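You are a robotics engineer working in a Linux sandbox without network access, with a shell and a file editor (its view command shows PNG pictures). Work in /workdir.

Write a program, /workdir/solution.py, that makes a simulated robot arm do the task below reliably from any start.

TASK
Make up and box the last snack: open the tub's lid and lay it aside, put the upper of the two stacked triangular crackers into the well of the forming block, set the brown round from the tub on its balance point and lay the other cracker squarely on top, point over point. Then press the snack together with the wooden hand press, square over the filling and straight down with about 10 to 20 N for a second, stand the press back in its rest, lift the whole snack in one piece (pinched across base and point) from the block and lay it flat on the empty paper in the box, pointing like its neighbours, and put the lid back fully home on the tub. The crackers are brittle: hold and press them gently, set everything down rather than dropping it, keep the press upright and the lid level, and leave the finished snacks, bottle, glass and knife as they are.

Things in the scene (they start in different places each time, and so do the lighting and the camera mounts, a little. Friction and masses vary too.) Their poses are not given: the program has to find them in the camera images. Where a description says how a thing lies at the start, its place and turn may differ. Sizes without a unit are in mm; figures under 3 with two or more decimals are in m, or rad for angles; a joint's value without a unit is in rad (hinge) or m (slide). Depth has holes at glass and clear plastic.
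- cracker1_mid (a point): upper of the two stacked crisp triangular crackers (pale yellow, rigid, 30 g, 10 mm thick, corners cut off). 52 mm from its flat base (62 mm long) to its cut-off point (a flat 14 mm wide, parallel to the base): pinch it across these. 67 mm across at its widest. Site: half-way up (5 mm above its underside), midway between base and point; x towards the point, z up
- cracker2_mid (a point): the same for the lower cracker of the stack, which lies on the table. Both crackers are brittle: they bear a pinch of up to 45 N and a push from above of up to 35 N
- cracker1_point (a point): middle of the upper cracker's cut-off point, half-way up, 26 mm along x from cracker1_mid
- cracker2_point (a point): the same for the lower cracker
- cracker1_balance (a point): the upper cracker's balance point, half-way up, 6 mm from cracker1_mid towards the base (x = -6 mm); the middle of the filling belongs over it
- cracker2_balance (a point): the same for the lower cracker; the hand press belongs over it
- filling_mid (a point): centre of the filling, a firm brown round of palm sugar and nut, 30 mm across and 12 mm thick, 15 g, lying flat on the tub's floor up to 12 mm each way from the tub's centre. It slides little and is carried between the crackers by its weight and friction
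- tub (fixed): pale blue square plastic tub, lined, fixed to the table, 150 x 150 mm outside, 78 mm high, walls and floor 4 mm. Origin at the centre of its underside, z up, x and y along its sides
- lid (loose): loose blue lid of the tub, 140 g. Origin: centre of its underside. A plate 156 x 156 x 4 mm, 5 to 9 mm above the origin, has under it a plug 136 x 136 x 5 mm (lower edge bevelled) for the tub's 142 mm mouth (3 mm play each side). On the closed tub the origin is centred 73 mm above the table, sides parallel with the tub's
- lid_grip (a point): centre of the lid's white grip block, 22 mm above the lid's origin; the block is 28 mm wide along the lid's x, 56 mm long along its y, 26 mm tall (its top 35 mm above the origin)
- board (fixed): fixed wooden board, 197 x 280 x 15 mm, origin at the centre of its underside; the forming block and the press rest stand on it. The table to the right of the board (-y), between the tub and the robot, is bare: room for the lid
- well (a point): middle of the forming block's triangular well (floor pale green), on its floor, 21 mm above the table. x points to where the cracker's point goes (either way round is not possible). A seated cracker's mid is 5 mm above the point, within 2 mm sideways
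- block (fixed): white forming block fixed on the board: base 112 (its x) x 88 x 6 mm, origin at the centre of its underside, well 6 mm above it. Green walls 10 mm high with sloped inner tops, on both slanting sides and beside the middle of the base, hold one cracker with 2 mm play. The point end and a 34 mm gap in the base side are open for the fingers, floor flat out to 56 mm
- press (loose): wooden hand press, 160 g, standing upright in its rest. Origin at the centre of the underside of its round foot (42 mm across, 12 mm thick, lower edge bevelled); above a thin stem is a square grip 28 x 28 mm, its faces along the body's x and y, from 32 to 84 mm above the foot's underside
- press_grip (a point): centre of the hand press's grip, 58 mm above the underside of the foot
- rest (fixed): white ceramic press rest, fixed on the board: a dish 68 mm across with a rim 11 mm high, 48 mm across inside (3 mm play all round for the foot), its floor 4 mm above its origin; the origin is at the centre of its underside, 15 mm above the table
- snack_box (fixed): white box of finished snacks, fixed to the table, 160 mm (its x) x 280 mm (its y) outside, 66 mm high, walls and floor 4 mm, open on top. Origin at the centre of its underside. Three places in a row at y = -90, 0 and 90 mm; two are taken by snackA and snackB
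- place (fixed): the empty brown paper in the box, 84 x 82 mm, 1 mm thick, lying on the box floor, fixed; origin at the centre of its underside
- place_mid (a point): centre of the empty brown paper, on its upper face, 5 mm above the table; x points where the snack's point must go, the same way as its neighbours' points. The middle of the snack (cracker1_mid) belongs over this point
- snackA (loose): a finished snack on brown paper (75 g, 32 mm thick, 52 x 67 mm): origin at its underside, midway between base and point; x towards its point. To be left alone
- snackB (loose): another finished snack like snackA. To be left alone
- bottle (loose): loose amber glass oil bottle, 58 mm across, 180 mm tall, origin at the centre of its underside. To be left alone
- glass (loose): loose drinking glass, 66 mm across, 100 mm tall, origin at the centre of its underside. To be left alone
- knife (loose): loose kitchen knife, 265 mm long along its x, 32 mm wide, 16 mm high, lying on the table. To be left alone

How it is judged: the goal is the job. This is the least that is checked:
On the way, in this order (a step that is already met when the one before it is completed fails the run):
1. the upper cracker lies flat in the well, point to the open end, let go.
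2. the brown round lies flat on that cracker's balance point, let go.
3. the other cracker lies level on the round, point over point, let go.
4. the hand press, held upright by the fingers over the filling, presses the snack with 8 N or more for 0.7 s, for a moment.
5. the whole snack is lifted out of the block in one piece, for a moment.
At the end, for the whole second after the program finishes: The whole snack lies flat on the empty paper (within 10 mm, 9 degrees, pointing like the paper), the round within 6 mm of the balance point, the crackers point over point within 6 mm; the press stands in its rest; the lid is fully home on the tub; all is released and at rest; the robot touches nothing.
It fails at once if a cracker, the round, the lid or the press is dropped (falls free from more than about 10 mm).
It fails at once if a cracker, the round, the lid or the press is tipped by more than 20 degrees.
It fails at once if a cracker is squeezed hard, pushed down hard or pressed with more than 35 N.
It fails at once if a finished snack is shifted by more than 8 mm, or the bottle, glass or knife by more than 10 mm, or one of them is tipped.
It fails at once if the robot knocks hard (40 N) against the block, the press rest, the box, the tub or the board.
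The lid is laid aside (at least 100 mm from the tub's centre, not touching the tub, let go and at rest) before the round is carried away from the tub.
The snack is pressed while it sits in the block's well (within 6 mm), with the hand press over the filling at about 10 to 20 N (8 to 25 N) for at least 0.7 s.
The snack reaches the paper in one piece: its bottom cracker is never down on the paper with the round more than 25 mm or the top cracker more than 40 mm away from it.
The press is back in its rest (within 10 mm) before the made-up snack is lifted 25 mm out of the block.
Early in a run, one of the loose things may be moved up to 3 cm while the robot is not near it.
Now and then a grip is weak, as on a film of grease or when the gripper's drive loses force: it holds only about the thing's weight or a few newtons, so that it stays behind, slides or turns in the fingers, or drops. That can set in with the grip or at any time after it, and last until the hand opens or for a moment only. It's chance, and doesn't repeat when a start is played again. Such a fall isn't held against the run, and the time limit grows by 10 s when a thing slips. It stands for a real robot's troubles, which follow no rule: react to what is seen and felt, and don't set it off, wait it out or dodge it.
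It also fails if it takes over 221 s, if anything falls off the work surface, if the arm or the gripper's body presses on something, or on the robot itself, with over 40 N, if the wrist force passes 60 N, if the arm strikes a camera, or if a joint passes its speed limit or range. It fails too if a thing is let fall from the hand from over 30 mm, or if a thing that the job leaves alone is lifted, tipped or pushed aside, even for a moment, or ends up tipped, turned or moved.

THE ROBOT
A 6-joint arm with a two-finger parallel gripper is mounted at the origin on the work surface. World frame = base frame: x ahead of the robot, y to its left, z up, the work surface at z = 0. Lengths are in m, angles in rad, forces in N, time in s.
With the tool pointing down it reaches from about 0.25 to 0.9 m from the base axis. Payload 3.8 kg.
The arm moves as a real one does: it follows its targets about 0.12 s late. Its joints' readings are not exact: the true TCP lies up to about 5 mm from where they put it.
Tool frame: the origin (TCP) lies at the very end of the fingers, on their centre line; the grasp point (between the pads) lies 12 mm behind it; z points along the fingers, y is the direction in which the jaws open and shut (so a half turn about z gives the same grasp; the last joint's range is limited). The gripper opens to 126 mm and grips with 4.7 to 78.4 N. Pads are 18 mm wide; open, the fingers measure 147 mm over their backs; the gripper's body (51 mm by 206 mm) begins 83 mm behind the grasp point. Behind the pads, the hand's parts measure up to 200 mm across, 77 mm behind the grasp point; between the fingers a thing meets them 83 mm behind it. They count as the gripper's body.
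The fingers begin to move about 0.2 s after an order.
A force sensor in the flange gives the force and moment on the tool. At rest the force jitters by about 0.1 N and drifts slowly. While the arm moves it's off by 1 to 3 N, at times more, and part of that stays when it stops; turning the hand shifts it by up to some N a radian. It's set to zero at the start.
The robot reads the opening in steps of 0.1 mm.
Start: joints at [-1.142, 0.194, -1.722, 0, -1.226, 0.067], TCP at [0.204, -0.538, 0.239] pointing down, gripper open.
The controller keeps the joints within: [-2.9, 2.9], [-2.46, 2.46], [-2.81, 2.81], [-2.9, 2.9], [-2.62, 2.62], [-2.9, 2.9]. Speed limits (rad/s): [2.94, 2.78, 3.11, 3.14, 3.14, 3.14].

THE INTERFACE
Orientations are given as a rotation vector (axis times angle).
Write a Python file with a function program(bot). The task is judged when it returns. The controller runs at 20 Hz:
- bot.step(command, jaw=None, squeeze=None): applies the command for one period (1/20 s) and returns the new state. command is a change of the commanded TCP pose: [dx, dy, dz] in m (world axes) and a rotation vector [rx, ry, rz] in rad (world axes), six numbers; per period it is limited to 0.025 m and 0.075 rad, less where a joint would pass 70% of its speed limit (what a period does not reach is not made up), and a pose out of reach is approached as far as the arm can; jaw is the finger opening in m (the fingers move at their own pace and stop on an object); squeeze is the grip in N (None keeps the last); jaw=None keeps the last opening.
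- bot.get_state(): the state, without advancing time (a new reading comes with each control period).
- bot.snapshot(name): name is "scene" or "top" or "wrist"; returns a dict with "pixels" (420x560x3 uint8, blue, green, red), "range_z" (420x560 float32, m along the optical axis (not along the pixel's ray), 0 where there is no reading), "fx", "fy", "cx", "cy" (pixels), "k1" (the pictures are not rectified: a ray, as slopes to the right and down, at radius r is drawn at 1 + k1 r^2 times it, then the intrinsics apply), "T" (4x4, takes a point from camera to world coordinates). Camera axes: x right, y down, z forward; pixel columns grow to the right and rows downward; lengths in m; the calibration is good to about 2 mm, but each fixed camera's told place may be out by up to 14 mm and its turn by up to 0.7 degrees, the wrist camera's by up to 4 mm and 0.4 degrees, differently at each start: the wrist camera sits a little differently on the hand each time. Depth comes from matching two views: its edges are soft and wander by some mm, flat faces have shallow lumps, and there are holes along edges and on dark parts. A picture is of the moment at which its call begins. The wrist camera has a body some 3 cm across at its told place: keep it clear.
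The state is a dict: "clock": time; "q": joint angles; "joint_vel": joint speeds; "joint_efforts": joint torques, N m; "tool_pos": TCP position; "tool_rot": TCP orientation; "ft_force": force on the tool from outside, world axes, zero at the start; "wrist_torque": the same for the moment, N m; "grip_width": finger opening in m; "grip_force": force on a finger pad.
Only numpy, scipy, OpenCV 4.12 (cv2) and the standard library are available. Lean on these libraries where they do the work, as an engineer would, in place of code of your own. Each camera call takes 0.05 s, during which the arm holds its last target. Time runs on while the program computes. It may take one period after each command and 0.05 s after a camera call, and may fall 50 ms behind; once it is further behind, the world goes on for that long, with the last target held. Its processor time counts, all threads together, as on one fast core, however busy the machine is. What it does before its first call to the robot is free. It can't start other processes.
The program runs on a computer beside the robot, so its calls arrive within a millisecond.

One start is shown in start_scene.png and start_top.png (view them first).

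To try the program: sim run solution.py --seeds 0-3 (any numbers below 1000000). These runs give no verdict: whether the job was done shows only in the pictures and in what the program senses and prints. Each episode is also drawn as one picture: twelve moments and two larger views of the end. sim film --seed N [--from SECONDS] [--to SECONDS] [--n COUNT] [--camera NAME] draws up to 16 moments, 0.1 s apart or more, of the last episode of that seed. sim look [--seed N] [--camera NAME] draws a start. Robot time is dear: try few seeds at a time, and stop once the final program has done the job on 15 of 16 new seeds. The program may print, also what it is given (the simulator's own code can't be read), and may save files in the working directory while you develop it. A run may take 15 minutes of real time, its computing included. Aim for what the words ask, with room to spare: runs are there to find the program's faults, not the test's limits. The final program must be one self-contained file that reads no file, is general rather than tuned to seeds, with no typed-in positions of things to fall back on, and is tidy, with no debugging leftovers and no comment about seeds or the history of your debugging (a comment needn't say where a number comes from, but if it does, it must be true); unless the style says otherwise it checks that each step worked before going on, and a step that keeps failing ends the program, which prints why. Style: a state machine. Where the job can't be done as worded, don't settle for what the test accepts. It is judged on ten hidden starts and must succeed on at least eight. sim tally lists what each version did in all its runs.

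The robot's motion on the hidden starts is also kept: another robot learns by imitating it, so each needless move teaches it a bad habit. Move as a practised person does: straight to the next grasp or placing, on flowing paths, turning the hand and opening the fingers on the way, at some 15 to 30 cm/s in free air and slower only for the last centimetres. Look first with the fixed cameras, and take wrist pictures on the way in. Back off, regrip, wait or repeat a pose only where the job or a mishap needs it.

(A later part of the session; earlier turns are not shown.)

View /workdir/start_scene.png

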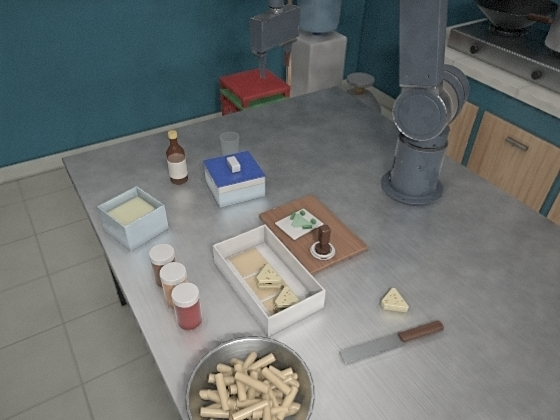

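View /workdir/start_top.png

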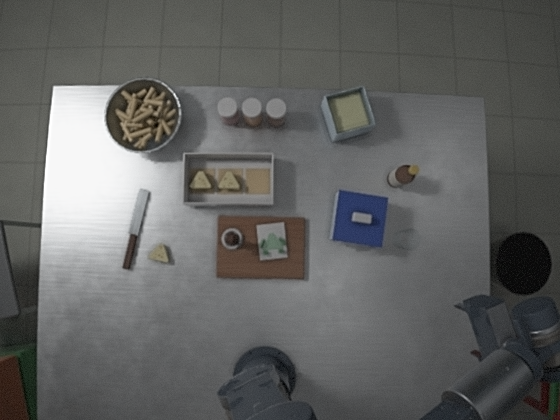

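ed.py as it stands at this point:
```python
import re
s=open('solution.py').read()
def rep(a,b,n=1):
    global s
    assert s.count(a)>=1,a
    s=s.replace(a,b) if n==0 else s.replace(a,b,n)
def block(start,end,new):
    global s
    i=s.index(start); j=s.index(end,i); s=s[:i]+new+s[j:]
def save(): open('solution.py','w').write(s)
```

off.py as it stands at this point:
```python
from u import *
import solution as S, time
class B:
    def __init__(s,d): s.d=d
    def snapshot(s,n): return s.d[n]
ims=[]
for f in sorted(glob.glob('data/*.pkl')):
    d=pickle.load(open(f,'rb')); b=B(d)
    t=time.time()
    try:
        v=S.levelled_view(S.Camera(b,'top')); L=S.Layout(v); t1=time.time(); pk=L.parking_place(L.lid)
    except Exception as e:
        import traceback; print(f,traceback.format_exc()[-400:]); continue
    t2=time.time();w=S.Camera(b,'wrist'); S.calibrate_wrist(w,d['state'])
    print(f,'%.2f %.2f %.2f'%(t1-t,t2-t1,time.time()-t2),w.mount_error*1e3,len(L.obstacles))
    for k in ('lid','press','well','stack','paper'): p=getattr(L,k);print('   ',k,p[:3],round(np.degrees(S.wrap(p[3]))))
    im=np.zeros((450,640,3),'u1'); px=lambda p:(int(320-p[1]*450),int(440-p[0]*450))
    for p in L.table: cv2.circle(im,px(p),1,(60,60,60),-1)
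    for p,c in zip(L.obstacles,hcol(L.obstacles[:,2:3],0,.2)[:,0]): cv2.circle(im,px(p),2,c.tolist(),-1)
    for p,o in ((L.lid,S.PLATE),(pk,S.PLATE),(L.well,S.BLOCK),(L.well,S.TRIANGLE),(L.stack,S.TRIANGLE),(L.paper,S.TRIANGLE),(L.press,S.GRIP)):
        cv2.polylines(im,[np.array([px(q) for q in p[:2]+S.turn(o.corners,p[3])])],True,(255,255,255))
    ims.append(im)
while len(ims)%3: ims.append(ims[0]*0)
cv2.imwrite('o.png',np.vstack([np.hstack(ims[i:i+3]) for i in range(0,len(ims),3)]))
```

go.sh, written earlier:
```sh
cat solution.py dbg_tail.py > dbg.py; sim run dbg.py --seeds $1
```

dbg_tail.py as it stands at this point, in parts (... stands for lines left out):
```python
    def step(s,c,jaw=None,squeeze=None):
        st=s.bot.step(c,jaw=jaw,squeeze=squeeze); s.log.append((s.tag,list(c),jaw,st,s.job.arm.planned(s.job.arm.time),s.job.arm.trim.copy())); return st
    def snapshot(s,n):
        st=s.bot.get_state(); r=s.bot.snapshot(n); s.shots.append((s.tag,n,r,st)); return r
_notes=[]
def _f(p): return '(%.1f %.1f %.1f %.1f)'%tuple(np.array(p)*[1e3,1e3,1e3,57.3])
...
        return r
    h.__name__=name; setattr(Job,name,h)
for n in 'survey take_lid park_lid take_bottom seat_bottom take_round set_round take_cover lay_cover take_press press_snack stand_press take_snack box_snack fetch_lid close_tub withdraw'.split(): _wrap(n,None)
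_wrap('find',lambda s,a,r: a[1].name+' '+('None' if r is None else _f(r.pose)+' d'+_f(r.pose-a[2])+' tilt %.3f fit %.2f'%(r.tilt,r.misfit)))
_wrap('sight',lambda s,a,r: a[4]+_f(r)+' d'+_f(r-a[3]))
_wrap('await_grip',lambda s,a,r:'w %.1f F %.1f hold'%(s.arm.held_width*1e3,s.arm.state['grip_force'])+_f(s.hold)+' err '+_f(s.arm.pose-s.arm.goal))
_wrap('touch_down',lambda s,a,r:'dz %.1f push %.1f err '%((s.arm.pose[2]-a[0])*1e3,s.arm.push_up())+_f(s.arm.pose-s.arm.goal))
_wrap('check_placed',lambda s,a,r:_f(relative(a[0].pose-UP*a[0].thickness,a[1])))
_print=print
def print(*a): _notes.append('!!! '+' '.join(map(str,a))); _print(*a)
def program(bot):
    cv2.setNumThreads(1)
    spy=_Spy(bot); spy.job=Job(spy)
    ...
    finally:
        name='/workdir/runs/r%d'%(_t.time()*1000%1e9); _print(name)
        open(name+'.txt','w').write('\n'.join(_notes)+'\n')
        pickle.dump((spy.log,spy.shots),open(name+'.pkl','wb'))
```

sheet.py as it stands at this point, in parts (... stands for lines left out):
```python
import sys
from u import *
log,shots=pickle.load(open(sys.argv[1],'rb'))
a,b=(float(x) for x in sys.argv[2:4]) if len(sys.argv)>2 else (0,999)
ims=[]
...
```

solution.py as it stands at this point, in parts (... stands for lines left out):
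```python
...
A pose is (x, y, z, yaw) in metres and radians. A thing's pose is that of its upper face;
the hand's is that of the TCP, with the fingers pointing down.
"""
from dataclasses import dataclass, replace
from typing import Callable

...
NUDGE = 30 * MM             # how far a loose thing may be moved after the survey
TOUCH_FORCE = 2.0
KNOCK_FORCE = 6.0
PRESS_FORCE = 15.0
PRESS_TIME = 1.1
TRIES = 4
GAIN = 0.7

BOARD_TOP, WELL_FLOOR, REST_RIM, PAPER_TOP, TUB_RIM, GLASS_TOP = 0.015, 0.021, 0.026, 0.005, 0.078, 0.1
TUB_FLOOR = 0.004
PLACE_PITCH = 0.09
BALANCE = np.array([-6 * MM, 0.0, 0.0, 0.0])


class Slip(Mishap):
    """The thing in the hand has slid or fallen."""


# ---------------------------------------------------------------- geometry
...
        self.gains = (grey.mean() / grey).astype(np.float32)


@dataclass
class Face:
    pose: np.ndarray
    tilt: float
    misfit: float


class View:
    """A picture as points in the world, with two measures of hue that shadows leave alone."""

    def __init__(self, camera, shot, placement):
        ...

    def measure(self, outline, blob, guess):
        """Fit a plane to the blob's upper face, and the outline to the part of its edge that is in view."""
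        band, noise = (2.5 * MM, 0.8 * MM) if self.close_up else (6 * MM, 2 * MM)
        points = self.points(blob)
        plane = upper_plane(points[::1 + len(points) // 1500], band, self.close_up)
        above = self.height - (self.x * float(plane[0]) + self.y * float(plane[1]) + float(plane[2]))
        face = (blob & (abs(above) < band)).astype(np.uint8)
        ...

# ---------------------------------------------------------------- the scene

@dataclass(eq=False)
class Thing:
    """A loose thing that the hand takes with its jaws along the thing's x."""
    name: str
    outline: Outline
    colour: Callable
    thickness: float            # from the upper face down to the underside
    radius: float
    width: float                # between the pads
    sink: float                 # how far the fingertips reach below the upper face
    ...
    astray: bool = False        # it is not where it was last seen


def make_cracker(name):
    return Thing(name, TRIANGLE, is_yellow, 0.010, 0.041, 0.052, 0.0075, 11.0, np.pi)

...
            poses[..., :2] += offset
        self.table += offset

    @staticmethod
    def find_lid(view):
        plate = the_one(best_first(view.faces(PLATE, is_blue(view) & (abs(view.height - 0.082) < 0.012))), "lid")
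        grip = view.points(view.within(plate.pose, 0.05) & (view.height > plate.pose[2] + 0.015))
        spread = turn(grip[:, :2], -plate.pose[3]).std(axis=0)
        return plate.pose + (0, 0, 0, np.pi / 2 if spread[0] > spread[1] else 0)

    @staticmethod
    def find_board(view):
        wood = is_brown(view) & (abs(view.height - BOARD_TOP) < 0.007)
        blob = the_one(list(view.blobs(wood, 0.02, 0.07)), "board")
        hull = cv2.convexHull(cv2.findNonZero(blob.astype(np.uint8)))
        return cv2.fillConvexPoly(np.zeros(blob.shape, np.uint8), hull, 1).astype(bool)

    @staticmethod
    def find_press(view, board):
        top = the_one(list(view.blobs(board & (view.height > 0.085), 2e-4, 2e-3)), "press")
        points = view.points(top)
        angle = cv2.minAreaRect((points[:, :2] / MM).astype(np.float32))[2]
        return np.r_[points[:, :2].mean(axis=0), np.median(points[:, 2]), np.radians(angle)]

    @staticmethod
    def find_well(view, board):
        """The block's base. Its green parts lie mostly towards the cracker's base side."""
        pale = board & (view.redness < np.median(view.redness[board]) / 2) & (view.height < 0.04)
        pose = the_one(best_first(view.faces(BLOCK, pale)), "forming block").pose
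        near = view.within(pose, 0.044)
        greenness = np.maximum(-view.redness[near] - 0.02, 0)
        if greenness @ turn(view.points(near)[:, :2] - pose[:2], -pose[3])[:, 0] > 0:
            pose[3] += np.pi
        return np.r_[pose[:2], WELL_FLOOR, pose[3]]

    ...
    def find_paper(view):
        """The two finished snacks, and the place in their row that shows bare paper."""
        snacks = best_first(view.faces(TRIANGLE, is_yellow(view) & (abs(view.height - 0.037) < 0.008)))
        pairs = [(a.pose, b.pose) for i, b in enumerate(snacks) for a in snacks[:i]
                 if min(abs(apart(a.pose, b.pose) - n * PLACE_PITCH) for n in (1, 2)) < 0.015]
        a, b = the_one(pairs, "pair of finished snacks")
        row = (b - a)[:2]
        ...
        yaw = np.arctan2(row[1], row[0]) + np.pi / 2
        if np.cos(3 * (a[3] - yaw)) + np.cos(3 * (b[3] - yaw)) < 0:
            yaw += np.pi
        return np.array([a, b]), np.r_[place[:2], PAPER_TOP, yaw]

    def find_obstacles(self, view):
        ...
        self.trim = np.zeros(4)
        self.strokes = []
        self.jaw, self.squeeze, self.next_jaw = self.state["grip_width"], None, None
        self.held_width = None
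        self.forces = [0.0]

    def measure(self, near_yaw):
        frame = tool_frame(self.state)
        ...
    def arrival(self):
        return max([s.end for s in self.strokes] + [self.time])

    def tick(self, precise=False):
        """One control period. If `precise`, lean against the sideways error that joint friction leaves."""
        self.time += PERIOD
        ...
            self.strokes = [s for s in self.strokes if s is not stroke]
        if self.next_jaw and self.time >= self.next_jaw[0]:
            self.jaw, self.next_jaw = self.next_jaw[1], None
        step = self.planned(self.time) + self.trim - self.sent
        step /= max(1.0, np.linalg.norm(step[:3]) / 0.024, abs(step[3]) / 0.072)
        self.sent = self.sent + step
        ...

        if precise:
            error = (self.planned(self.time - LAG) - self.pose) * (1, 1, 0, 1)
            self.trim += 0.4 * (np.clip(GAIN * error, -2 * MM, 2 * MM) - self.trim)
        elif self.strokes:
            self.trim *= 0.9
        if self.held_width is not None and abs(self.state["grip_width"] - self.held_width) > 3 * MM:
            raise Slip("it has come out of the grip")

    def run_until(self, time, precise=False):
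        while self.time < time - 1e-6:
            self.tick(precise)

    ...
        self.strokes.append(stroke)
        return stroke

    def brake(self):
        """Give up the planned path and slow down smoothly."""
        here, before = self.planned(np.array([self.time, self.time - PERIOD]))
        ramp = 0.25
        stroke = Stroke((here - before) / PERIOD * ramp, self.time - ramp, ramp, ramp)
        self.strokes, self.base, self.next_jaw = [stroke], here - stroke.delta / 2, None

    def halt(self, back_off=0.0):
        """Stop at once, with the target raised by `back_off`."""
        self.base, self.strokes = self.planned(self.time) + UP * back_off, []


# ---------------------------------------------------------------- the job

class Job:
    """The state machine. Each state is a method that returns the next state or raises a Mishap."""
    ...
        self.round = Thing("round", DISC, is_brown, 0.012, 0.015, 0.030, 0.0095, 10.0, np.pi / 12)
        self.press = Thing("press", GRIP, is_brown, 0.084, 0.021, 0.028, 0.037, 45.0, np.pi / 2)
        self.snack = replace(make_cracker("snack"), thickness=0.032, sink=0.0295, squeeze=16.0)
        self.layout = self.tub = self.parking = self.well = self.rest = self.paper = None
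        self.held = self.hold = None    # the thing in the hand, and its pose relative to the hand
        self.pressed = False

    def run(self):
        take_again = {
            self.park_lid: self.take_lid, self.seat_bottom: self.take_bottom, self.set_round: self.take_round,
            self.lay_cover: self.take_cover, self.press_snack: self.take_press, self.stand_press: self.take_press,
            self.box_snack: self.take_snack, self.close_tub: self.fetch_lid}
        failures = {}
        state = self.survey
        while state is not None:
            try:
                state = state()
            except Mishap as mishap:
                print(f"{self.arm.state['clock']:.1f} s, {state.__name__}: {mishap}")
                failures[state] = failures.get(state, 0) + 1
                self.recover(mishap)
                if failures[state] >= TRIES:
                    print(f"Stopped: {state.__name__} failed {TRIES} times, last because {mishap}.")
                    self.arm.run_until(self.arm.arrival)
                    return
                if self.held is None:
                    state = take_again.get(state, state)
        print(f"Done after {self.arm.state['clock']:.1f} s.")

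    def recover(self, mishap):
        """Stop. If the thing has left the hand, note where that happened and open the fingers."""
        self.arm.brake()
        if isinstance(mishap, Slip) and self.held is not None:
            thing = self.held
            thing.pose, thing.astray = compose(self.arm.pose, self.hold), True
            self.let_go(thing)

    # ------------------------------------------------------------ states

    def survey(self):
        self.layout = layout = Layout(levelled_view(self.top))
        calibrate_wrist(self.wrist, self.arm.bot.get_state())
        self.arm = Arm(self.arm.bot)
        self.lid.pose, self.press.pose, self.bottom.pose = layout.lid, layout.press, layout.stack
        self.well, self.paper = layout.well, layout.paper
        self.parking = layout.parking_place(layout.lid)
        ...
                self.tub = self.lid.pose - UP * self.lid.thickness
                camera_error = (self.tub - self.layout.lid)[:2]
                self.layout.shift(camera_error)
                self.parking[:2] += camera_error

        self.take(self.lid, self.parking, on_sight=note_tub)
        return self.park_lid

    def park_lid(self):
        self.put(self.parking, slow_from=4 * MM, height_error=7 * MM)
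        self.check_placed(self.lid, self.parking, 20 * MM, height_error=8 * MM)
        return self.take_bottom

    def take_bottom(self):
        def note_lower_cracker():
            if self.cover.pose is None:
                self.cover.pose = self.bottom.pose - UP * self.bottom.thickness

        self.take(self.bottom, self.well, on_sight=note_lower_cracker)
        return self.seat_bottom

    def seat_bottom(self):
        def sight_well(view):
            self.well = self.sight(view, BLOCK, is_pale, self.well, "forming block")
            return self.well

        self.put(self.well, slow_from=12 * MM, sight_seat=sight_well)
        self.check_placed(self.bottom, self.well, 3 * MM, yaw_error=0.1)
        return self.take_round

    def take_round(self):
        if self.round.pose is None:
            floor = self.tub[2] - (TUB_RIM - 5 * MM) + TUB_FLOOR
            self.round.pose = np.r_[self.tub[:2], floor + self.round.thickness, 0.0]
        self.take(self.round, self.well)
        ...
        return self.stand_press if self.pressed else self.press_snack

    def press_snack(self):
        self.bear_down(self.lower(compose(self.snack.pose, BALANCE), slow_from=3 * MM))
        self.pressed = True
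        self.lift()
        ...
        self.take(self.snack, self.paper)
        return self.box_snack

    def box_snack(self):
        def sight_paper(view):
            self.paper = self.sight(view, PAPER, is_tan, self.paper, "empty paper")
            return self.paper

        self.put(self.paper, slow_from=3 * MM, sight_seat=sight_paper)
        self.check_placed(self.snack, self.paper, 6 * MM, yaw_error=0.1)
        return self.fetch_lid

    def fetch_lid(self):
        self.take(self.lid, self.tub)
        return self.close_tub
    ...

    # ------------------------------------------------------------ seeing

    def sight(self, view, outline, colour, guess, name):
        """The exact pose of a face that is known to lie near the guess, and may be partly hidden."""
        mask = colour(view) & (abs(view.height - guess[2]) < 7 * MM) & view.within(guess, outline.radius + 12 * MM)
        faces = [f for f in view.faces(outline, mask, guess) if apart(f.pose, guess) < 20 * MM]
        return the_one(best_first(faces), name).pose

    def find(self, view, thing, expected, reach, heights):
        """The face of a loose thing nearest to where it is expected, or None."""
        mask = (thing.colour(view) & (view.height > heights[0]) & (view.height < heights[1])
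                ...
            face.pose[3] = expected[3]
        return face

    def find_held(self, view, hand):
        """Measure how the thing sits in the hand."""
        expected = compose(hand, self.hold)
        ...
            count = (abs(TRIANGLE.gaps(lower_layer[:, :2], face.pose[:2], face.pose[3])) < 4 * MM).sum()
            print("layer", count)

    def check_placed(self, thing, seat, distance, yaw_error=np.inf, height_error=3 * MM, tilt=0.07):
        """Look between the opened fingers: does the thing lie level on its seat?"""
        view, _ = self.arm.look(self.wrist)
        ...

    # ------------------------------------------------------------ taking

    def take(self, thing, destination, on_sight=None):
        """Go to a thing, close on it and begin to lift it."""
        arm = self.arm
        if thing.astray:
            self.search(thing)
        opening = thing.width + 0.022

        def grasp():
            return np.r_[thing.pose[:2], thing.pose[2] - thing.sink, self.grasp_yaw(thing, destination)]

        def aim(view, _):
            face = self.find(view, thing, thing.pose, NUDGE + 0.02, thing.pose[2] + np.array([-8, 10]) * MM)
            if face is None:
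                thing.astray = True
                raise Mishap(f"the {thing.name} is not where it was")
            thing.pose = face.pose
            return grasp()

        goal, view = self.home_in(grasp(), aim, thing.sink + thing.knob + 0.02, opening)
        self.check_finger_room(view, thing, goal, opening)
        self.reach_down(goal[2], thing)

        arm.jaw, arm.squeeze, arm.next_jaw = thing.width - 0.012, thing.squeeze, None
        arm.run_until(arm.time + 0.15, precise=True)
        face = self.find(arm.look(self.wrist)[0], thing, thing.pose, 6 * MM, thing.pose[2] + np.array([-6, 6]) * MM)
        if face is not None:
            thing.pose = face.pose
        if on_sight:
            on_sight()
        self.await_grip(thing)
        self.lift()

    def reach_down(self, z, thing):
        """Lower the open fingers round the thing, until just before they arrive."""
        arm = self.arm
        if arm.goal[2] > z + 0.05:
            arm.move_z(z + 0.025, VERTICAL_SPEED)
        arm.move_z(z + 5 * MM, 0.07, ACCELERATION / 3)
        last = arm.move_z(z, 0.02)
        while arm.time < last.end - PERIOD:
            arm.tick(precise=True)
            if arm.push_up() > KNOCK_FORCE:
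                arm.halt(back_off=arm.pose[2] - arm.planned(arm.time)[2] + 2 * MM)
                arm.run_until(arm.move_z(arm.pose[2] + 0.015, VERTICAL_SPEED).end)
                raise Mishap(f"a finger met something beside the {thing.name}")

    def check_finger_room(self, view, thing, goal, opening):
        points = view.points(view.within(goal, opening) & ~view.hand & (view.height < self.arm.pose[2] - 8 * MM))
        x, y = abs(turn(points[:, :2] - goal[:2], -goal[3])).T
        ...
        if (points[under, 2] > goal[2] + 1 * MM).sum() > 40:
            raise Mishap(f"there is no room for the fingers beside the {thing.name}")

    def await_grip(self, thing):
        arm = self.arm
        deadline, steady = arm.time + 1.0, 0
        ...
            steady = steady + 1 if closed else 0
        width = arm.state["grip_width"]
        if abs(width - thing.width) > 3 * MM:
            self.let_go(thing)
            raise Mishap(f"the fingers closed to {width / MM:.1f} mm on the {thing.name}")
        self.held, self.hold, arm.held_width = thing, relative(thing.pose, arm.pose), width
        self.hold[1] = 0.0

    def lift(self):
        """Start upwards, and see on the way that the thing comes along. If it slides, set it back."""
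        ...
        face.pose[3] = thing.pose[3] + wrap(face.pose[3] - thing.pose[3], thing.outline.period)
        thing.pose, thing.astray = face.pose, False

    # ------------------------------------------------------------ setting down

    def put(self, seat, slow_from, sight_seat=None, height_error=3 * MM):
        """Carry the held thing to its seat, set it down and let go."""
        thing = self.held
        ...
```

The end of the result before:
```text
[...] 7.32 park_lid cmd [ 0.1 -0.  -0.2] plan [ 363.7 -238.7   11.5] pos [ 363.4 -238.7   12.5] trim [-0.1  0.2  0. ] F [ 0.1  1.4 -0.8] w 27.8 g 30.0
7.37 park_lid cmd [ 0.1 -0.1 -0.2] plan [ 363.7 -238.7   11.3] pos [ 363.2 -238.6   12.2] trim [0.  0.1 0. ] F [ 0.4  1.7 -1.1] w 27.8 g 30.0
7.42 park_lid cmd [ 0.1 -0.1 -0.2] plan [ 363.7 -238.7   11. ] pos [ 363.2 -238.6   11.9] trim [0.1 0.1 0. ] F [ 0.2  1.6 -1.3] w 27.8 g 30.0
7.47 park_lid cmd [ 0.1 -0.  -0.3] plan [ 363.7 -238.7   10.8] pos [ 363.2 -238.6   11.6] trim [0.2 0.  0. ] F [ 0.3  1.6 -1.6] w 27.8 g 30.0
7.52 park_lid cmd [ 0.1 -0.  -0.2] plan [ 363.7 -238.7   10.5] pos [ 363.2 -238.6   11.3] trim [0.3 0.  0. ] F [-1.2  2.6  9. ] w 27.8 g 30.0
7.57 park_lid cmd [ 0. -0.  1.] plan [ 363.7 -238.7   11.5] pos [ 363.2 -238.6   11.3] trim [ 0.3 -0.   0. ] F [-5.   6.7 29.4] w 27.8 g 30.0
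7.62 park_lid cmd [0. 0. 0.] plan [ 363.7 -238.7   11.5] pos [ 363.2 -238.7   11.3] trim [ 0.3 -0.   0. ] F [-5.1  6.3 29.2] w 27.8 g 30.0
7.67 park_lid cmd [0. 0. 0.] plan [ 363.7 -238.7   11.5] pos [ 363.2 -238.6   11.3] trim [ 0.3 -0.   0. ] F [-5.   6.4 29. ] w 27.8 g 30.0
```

```bash
cd /workdir; cat > e2.py <<'E'
from ed import *
rep("TRIES = 4\nGAIN = 0.7","TRIES = 5")
rep("GAIN * error","0.7 * error")
rep('''    """The thing in the hand has slid or fallen."""
''','''    """The thing has come out of the hand."""


class WeakGrip(Mishap):
    """The thing is still between the fingers, but they hold it feebly or it has slid."""


class Broken(Mishap):
    """The snack has come apart."""
''')
# vision
rep('''        band, noise = (2.5 * MM, 0.8 * MM) if self.close_up else (6 * MM, 2 * MM)
        points = self.points(blob)
''','''        pixel = float(np.median(self.depth[blob])) / self.shot["fx"]
        band, noise = (2.5 * MM, max(0.8 * MM, pixel)) if self.close_up else (6 * MM, 2 * MM)
        points = self.points(blob)
''')
rep('''        pairs = [(a.pose, b.pose) for i, b in enumerate(snacks) for a in snacks[:i]
                 if min(abs(apart(a.pose, b.pose) - n * PLACE_PITCH) for n in (1, 2)) < 0.015]''','''        centres = [compose(snack.pose, BALANCE) for snack in snacks]    # the same whichever corner is the point
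        pairs = [(a, b) for i, b in enumerate(centres) for a in centres[:i]
                 if min(abs(apart(a, b) - n * PLACE_PITCH) for n in (1, 2)) < 0.015]''')
rep('''        return np.array([a, b]), np.r_[place[:2], PAPER_TOP, yaw]''','''        return np.array([a, b]), compose(np.r_[place[:2], PAPER_TOP, yaw], -BALANCE)''')
# arm
rep('''        self.held_width = None
        self.forces''','''        self.held_width = None
        self.on_grip_regained = None
        self.forces''')
rep('''        step = self.planned(self.time) + self.trim''','''        was_weak = self.grip_is_weak
        step = self.planned(self.time) + self.trim''')
rep('''            raise Slip("it has come out of the grip")
''','''            raise Slip("it has come out of the grip")
        if was_weak and not self.grip_is_weak and self.on_grip_regained:
            self.on_grip_regained()
''')
rep('''    def tick(self, precise''','''    @property
    def grip_is_weak(self):
        return self.held_width is not None and self.state["grip_force"] < 0.6 * self.squeeze

    def tick(self, precise''')
block("    def brake(self):","    def halt(",'''    def brake(self):
        """Give up the planned path: stop sinking at once, and otherwise slow down smoothly."""
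        here, before = self.planned(np.array([self.time, self.time - PERIOD]))
        ramp = 0.25
        run_out = (here - before) / PERIOD * ramp
        if run_out[2] < 0:
            here[2], run_out[2] = max(here[2], self.pose[2]), 0.0
        self.strokes = [Stroke(run_out, self.time - ramp, ramp, ramp)]
        self.base, self.next_jaw = here - run_out / 2, None

    def settle(self):
        self.run_until(self.arrival + LAG)

''')
block("    def run(self):","    # ------------------------------------------------------------ states",'''    def run(self):
        take_again = {
            self.park_lid: self.take_lid, self.seat_bottom: self.take_bottom, self.set_round: self.take_round,
            self.lay_cover: self.take_cover, self.press_snack: self.take_press, self.stand_press: self.take_press,
            self.box_snack: self.take_snack, self.close_tub: self.fetch_lid}
        failures = Counter()
        state = self.survey
        while state is not None:
            try:
                state = state()
            except Mishap as mishap:
                print(f"{self.arm.state['clock']:.1f} s, {state.__name__}: {mishap}")
                self.come_to_rest(mishap)
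                failures[state] += 1
                if failures[state] >= TRIES:
                    print(f"Stopped: {state.__name__} failed {TRIES} times, last because {mishap}.")
                    return
                if isinstance(mishap, Broken):
                    state = self.start_snack_anew
                elif self.held is None:
                    state = take_again.get(state, state)
        print(f"Done after {self.arm.state['clock']:.1f} s.")

    def come_to_rest(self, mishap):
        """Stop the arm. If the thing has left the hand, note where that happened and open the fingers."""
        self.arm.brake()
        self.arm.on_grip_regained = None
        try:
            if isinstance(mishap, Slip):
                raise mishap
            self.arm.settle()
        except Slip:
            self.held.pose, self.held.astray = compose(self.arm.pose, self.hold), True
            self.let_go()
            self.arm.settle()

''')
rep("from dataclasses","from collections import Counter\nfrom dataclasses")
rep("                self.parking[:2] += camera_error\n","                self.parking[:3] += np.r_[camera_error, self.tub[2] - LID_SEAT]\n")
rep("TUB_FLOOR = 0.004","TUB_FLOOR, LID_SEAT = 0.004, 0.073")
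rep("floor = self.tub[2] - (TUB_RIM - 5 * MM) + TUB_FLOOR","floor = self.tub[2] - LID_SEAT + TUB_FLOOR")
rep("self.put(self.parking, slow_from=4 * MM, height_error=7 * MM)","self.put(self.parking, slow_from=5 * MM)")
block("    def take_bottom(self):","    def take_round",'''    def take_bottom(self):
        def note_lower_cracker():
            if self.stack is None:
                self.cover.pose = self.bottom.pose - UP * self.bottom.thickness
                self.stack = self.cover.pose - UP * self.cover.thickness

        self.take(self.bottom, self.well, on_sight=note_lower_cracker)
        return self.seat_bottom

    def seat_bottom(self):
        self.well = self.put(self.well, slow_from=12 * MM, landmark=Landmark("forming block", BLOCK, is_pale))
        self.check_placed(self.bottom, self.well, 3 * MM, yaw_error=0.1)
        return self.take_round

''')
rep("self.layout = self.tub = self.parking =","self.layout = self.tub = self.parking = self.stack =")
block("    def box_snack(self):","        self.check_placed(self.snack",'''    def box_snack(self):
        self.paper = self.put(self.paper, slow_from=3 * MM, landmark=Landmark("empty paper", PAPER, is_tan))
''')
rep('''    def fetch_lid(self):''','''    def start_snack_anew(self):
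        """The lower layers have fallen out of the grip: lay the top cracker back and gather the parts."""
        if self.held is self.snack:
            self.held = self.cover
        if self.held is None:
            self.cover.pose, self.cover.astray = self.snack.pose, True
        else:
            self.put(self.stack, slow_from=3 * MM)
            self.check_placed(self.cover, self.stack, 20 * MM)
        for part in (self.bottom, self.round):
            part.pose, part.astray = (self.well + self.paper) / 2, True
        self.snack.pose, self.snack.astray, self.pressed = None, False, False
        return self.take_bottom

    def fetch_lid(self):''')
rep('''def make_cracker(name):''','''@dataclass
class Landmark:
    """A fixed flat face that marks a seat."""
    name: str
    outline: Outline
    colour: Callable


def make_cracker(name):''')
rep("self.bear_down(self.lower(compose(self.snack.pose, BALANCE), slow_from=3 * MM))","_, free_force = self.lower(compose(self.snack.pose, BALANCE), slow_from=3 * MM)\n        self.bear_down(free_force)")
block("    def sight(self,","    def find(self",'''    @staticmethod
    def sight(view, landmark, guess):
        """The exact pose of a landmark that lies near the guess and may be partly hidden, or None."""
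        mask = (landmark.colour(view) & (abs(view.height - guess[2]) < 7 * MM)
                & view.within(guess, landmark.outline.radius + 25 * MM))
        faces = [face for face in view.faces(landmark.outline, mask, guess) if apart(face.pose, guess) < 30 * MM]
        return best_first(faces)[0].pose if faces else None

''')
block("    def find_held(self","    def check_placed",'''    @staticmethod
    def has_lower_layer(view, top):
        """Does the side of a second cracker show where it belongs under a snack's top?"""
        depth = float(top[2]) - view.height
        side = view.points(is_yellow(view) & (depth > 23 * MM) & (depth < 29 * MM) & ~view.hand)
        return (abs(TRIANGLE.gaps(side[:, :2], top[:2], top[3])) < 4 * MM).sum() > 30

    def find_held(self, view, hand):
        """Measure how the thing sits in the hand. Returns how far it has slid down since last measured."""
        thing, expected = self.held, compose(hand, self.hold)
        heights = hand[2] - thing.knob - 6 * MM, expected[2] + 12 * MM
        face = self.find(view, thing, expected, 10 * MM, heights)
        if face is None:
            return 0.0
        self.hold, self.hold_tilt = relative(face.pose, hand), face.tilt
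        if thing is self.snack and not self.has_lower_layer(view, face.pose):
            raise Broken("the snack's lower cracker is not in the hand")
        return expected[2] - face.pose[2]

    def check_hold(self):
        if self.find_held(*self.arm.look(self.wrist)) > 3 * MM:
            raise WeakGrip(f"the {self.held.name} has slid in the fingers")

''')
rep("        self.pressed = False\n","        self.hold_tilt = 0.0\n        self.pressed = False\n")
block("    def take(self, thing","    def reach_down",'''    def take(self, thing, destination, on_sight=None):
        """Go to a thing, close on it and begin to lift it."""
        arm = self.arm
        if self.held is not None:
            self.let_go()
        if thing.astray:
            self.search(thing)
        opening = thing.width + 0.022

        def grasp():
            return np.r_[thing.pose[:2], thing.pose[2] - thing.sink, self.grasp_yaw(thing, destination)]

        def aim(view, _):
            face = self.find(view, thing, thing.pose, NUDGE + 0.02, thing.pose[2] + np.array([-8, 10]) * MM)
            if face is None:
                thing.astray = True
                raise Mishap(f"the {thing.name} is not where it was")
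            thing.pose = face.pose
            return grasp()

        goal = grasp()
        if apart(goal, arm.goal) < 4 * MM and abs(goal[3] - arm.goal[3]) < 0.1 and arm.goal[2] < goal[2] + 0.02:
            arm.shift(goal)     # the open fingers are still round it
        else:
            goal, view = self.home_in(goal, aim, thing.sink + thing.knob + 0.02, opening)
            goal[2] = self.finger_height(view, thing, goal, opening)
        self.reach_down(goal[2], thing)

        arm.jaw, arm.squeeze, arm.next_jaw = thing.width - 0.012, thing.squeeze, None
        arm.run_until(arm.time + 0.15, precise=True)
        face = self.find(arm.look(self.wrist)[0], thing, thing.pose, 6 * MM, thing.pose[2] + np.array([-8, 8]) * MM)
        if face is not None:
            thing.pose = face.pose
        if on_sight:
            on_sight()
        self.await_grip(thing)
        self.lift()

''')
rep('''        arm.move_z(z + 5 * MM, 0.07, ACCELERATION / 3)
        last =''','''        if arm.goal[2] > z + 5 * MM:
            arm.move_z(z + 5 * MM, 0.07, ACCELERATION / 3)
        last =''')
rep('''                arm.halt(back_off=arm.pose[2] - arm.planned(arm.time)[2] + 2 * MM)
                arm.run_until(arm.move_z(arm.pose[2] + 0.015, VERTICAL_SPEED).end)
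''','''                self.back_off(0.025)
''')
block("    def check_finger_room","    def await_grip",'''    def back_off(self, height):
        """Get off something that was met too early."""
        arm = self.arm
        arm.halt(back_off=max(0.0, arm.pose[2] - arm.planned(arm.time)[2]) + 4 * MM)
        arm.run_until(arm.move_z(arm.goal[2] + height, VERTICAL_SPEED).end)

    @staticmethod
    def finger_height(view, thing, goal, opening):
        """The height for the fingertips: as planned, or just above what lies beside the thing."""
        clear_of_hand = cv2.dilate(view.hand.astype(np.uint8), np.ones((13, 13), np.uint8)) == 0
        points = view.points(view.within(goal, opening) & clear_of_hand & ~view.holes)
        x, y = abs(turn(points[:, :2] - goal[:2], -goal[3])).T
        under = np.sort(points[(x < 10 * MM) & (abs(y - opening / 2 - 4 * MM) < 6 * MM), 2])
        z = max(goal[2], under[-40] + 1 * MM) if len(under) >= 40 else goal[2]
        if z > thing.pose[2] + thing.knob - 3 * MM:
            raise Mishap(f"there is no room for the fingers beside the {thing.name}")
        return z

''')
rep('''            self.let_go(thing)
            raise Mishap(f"the fingers closed''','''            self.open_fingers(max(width, thing.width))
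            raise Mishap(f"the fingers closed''')
block("        self.hold[1] = 0.0\n","    # ------------------------------------------------------------ setting down",'''        self.hold[1] = self.hold_tilt = 0.0

    def lift(self):
        """Start upwards, and feel and see that the thing comes along. If not, set it back and let go."""
        arm, thing = self.arm, self.held
        rested = compose(arm.pose, self.hold)
        arm.on_grip_regained = None
        try:
            rise = arm.move_z(arm.goal[2] + 0.035, VERTICAL_SPEED * 0.6)
            while arm.time < rise.easing and not arm.grip_is_weak:
                arm.tick()
            if arm.grip_is_weak:
                raise WeakGrip(f"the grip on the {thing.name} is weak")
            self.check_hold()
        except Mishap as mishap:
            self.set_back(rested)
            raise Mishap(str(mishap)) from mishap

    def set_back(self, rested):
        """Undo a failed lift: leave the thing where it rested, with the fingers open."""
        arm, thing = self.arm, self.held
        arm.brake()
        with suppress(Slip):
            arm.settle()
            with suppress(Broken):
                self.find_held(*arm.look(self.wrist))
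            if compose(arm.pose, self.hold)[2] > rested[2] + 1.5 * MM:
                self.touch_down(rested[2] - self.hold[2], slow_from=0.0)
        arm.brake()
        self.let_go()
        face = self.find(arm.look(self.wrist)[0], thing, rested, 10 * MM, rested[2] + np.array([-12, 10]) * MM)
        thing.pose, thing.astray = (rested, True) if face is None else (face.pose, False)

    def search(self, thing):
        """Look for a thing that has fallen or been moved: from where the hand is, then from higher up."""
        arm = self.arm
        others = [t.pose for t in (self.bottom, self.cover) if t is not thing and t.pose is not None and not t.astray]
        others = np.array([compose(pose, BALANCE) for pose in others] + list(self.layout.neighbours))
        for height in (None, 0.16, 0.28):
            if height:
                self.travel(np.r_[thing.pose[:2], height, arm.goal[3]], thing.width + 0.022)
            arm.settle()
            view, _ = arm.look(self.wrist)
            near = thing.colour(view) & view.within(thing.pose, 0.35 if height else thing.radius + 0.06)
            faces = [face for z in np.arange(thing.thickness, thing.thickness + 0.09, 0.008)
                     for face in view.faces(thing.outline, near & (abs(view.height - z) < 9 * MM))
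                     if np.linalg.norm((others - compose(face.pose, BALANCE))[:, :3] / (2, 2, 1), axis=1).min() > 7 * MM]
            if faces:
                nearest = min(faces, key=lambda face: apart(face.pose, thing.pose))
                pose = best_first(face for face in faces if apart(face.pose, nearest.pose) < 15 * MM)[0].pose
                pose[3] = thing.pose[3] + wrap(pose[3] - thing.pose[3], thing.outline.period)
                thing.pose, thing.astray = pose, False
                return
        raise Mishap(f"the {thing.name} is nowhere to be seen lying flat")

''')
rep("from dataclasses","from contextlib import suppress\nfrom dataclasses")
block("    def put(self, seat","def program",'''    def put(self, seat, slow_from, landmark=None):
        """Carry the held thing to its seat, set it down and let go. Returns the seat as last seen."""
        thing = self.held
        seat, _ = self.lower(seat, slow_from, landmark)
        self.arm.halt(back_off=1.5 * MM)
        thing.pose = compose(self.arm.pose, self.hold)
        self.let_go()
        return seat

    def lower(self, seat, slow_from, landmark=None):
        """Bring the held thing's underside down on the seat, slowly from `slow_from` above it.

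        Returns the seat as last seen, and the force felt just before the thing touched it.
        """
        arm, thing = self.arm, self.held
        unseen = landmark is not None

        def hand_goal():
            yaw = self.placing_yaw(thing, self.hold[3], arm.goal[3], seat)
            droop = thing.outline.radius * np.sin(self.hold_tilt) if self.hold_tilt > 0.06 else 0.0
            return np.r_[seat[:2] - turn(self.hold[:2], yaw), seat[2] + thing.thickness + droop - self.hold[2], yaw]

        def aim(view, hand):
            nonlocal seat, unseen
            self.find_held(view, hand)
            seen = self.sight(view, landmark, seat) if landmark else None
            if seen is not None:
                seat, unseen = seen, False
            if unseen:
                raise Mishap(f"the {landmark.name} is not to be seen")
            return hand_goal()

        arm.on_grip_regained = self.check_hold
        goal, _ = self.home_in(hand_goal(), aim, slow_from + 0.025, thing.width)
        if arm.goal[2] > goal[2] + slow_from + 0.05:
            arm.move_z(goal[2] + slow_from + 0.025, VERTICAL_SPEED)
        near = arm.move_z(goal[2] + slow_from + 5 * MM, 0.07, ACCELERATION / 3)
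        arm.move_z(goal[2] + slow_from, 0.018)
        arm.run_until(near.end - 2 * PERIOD, precise=True)
        arm.on_grip_regained = None
        goal = aim(*arm.look(self.wrist))
        if goal[2] > arm.goal[2] - 1 * MM:
            arm.brake()
        arm.shift(goal)

        free_force = self.touch_down(goal[2], slow_from)
        high = arm.pose[2] - goal[2]
        if high > 3 * MM:
            self.back_off(slow_from + 0.02)
            raise Mishap(f"the {thing.name} touched {high / MM:.0f} mm above its seat")
        return seat, free_force

    def touch_down(self, z, slow_from):
        """Go down, ever slower, until the load touches, which is expected with the hand at z."""
        arm = self.arm
        for height, speed in ((slow_from + 8 * MM, 0.07), (3.2 * MM, 0.018), (0.7 * MM, 0.008), (-6 * MM, 0.0035)):
            if arm.goal[2] > z + height:
                arm.move_z(z + height, speed, ACCELERATION / 3)
        while arm.time < arm.arrival and arm.pose[2] > z - 1.8 * MM:
            arm.tick(precise=True)
            if arm.push_up() > (TOUCH_FORCE if arm.pose[2] < z + 3 * MM else KNOCK_FORCE):
                break
        arm.halt()
        return arm.forces[-1] - arm.push_up()

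    def bear_down(self, free_force):
        """Hold the pressing force. If the press slides in the fingers instead, leave it standing on the snack."""
        arm = self.arm
        start, held_for, deadline = arm.pose[2], 0.0, arm.time + 6.0
        while held_for < PRESS_TIME:
            shortfall = PRESS_FORCE - (arm.forces[-1] - free_force)
            beyond_band = shortfall - np.clip(shortfall, -3.5, 2.0)     # joint friction holds the force steady
            arm.base = arm.base - UP * np.clip(0.03 * beyond_band * (1 if shortfall > 0 else 5), -0.5, 0.15) * MM
            arm.tick()
            held_for = held_for + PERIOD if 10 < arm.forces[-1] - free_force < 20 else 0.0
            if arm.pose[2] < start - 2 * MM or arm.grip_is_weak or arm.time > deadline:
                self.press.pose = compose(np.r_[arm.pose[:2], start, arm.pose[3]], self.hold)
                self.press.pose[2] = self.snack.pose[2] + self.press.thickness
                self.let_go()
                raise Mishap("the press does not hold the force")

    def let_go(self):
        width, self.held = self.held.width, None
        self.open_fingers(width)

    def open_fingers(self, width):
        arm = self.arm
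        arm.held_width = arm.next_jaw = arm.on_grip_regained = None
        arm.jaw = width + 0.016
        deadline = arm.time + 1.0
        while arm.state["grip_width"] < arm.jaw - 6 * MM and arm.time < deadline:
            arm.tick()


''')
rep("PRESS_FORCE = 15.0","PRESS_FORCE = 14.5")
rep("        if self.held is not None:\n            self.let_go()\n        if thing.astray","        if thing.astray")
save()
E
python3 e2.py
python3 - <<'E'
s=open('/workdir/dbg_tail.py').read()
s=s.replace("s.shots.append((s.tag,n,r,st)); return r","s.shots.append((s.tag,n,r,st)); return r")
s=s.replace("pickle.dump((spy.log,spy.shots),open(name+'.pkl','wb'))","""pk=[(a,b,dict(c,pixels=cv2.imencode('.jpg',c['pixels'],[1,97])[1],range_z=cv2.imencode('.png',(c['range_z']*2e4).clip(0,65535).astype('u2'))[1]),d) for a,b,c,d in spy.shots]
        pickle.dump((spy.log,pk),open(name+'.pkl','wb'))
        _print(_summary(spy.log))""")
s=s.replace("_wrap('sight',lambda s,a,r: a[4]+_f(r)+' d'+_f(r-a[3]))\n","""_sg=Job.sight
def _sight(view,lm,g):
    r=_sg(view,lm,g); _notes.append('        sight '+lm.name+(' None' if r is None else _f(r)+' d'+_f(r-g))); return r
Job.sight=staticmethod(_sight)
def _summary(log):
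    out={};weak=[]
    for i,l in enumerate(log):
        f=np.linalg.norm(l[3]['ft_force']); out[l[0]]=max(out.get(l[0],0),f)
    return 'F: '+' '.join('%s %.0f'%kv for kv in out.items() if kv[1]>7)
""")
s=s.replace("'find',lambda","'find',lambda")
open('/workdir/dbg_tail.py','w').write(s)
s=open('/workdir/u.py').read()
s+='''
def load(f):
    log,shots=pickle.load(open(f,'rb'))
    return log,[(a,b,dict(c,pixels=cv2.imdecode(c['pixels'],1),range_z=cv2.imdecode(c['range_z'],-1).astype('f4')/2e4),d) for a,b,c,d in shots]
'''
open('/workdir/u.py','w').write(s)
E
sed -i "s/log,shots=pickle.load(open(sys.argv\[1\],'rb'))/log,shots=load(sys.argv[1])/" sheet.py; python3 off.py | grep paper; rm runs/*; time sh go.sh 3,4,6,7
```

```text
    paper [0.6179 0.1199 0.005 ] 1
    paper [0.686  0.1832 0.005 ] 3
    paper [0.6931 0.0386 0.005 ] -3
    paper [0.6788 0.1098 0.005 ] -1
    paper [0.6871 0.059  0.005 ] 1
    paper [0.6826 0.1253 0.005 ] -5
    paper [0.6501 0.1327 0.005 ] 4
    paper [0.6327 0.2091 0.005 ] 2
seed 3: ran (58.94 s, 0.64 s of it while the program computed)
  peaks (forces smoothed over 0.04 s; joint_speed as a share of its limit): {'wrist_N': 25.08, 'joint_speed': 0.24}
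  printed:
    Done after 57.4 s.
    /workdir/runs/r223676357
    F: park_lid 21 seat_bottom 15 lay_cover 14 press_snack 16 stand_press 24 box_snack 14 close_tub 25
seed 4: ran (57.27 s, 0.77 s of it while the program computed)
  peaks (forces smoothed over 0.04 s; joint_speed as a share of its limit): {'wrist_N': 25.79, 'joint_speed': 0.31}
  printed:
    Done after 55.6 s.
    /workdir/runs/r223676564
    F: park_lid 26 seat_bottom 15 set_round 15 take_cover 8 lay_cover 14 press_snack 17 box_snack 10
seed 6: ran (60.26 s, 0.71 s of it while the program computed)
  peaks (forces smoothed over 0.04 s; joint_speed as a share of its limit): {'wrist_N': 24.48, 'joint_speed': 0.35}
  printed:
    Done after 58.8 s.
    /workdir/runs/r223689834
    F: park_lid 20 take_bottom 7 seat_bottom 12 take_round 8 set_round 13 take_cover 8 lay_cover 8 take_press 8 press_snack 16 stand_press 8 box_snack 24 fetch_lid 27 close_tub 19
seed 7: ran (63.23 s, 0.63 s of it while the program computed)
  peaks (forces smoothed over 0.04 s; joint_speed as a share of its limit): {'wrist_N': 26.78, 'joint_speed': 0.36}
  printed:
    36.2 s, take_press: the grip on the press is weak
    Done after 61.7 s.
    /workdir/runs/r223722337
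    F: park_lid 27 seat_bottom 14 set_round 11 lay_cover 10 press_snack 18 stand_press 8 box_snack 20
seed 3 drawn, picture: /workdir/pics/film_19_3.png
seed 4 drawn, picture: /workdir/pics/film_19_4.png
seed 6 drawn, picture: /workdir/pics/film_19_6.png
seed 7 drawn, picture: /workdir/pics/film_19_7.png
4 run

real	3m42.233s
user	0m0.087s
sys	0m0.018s
```

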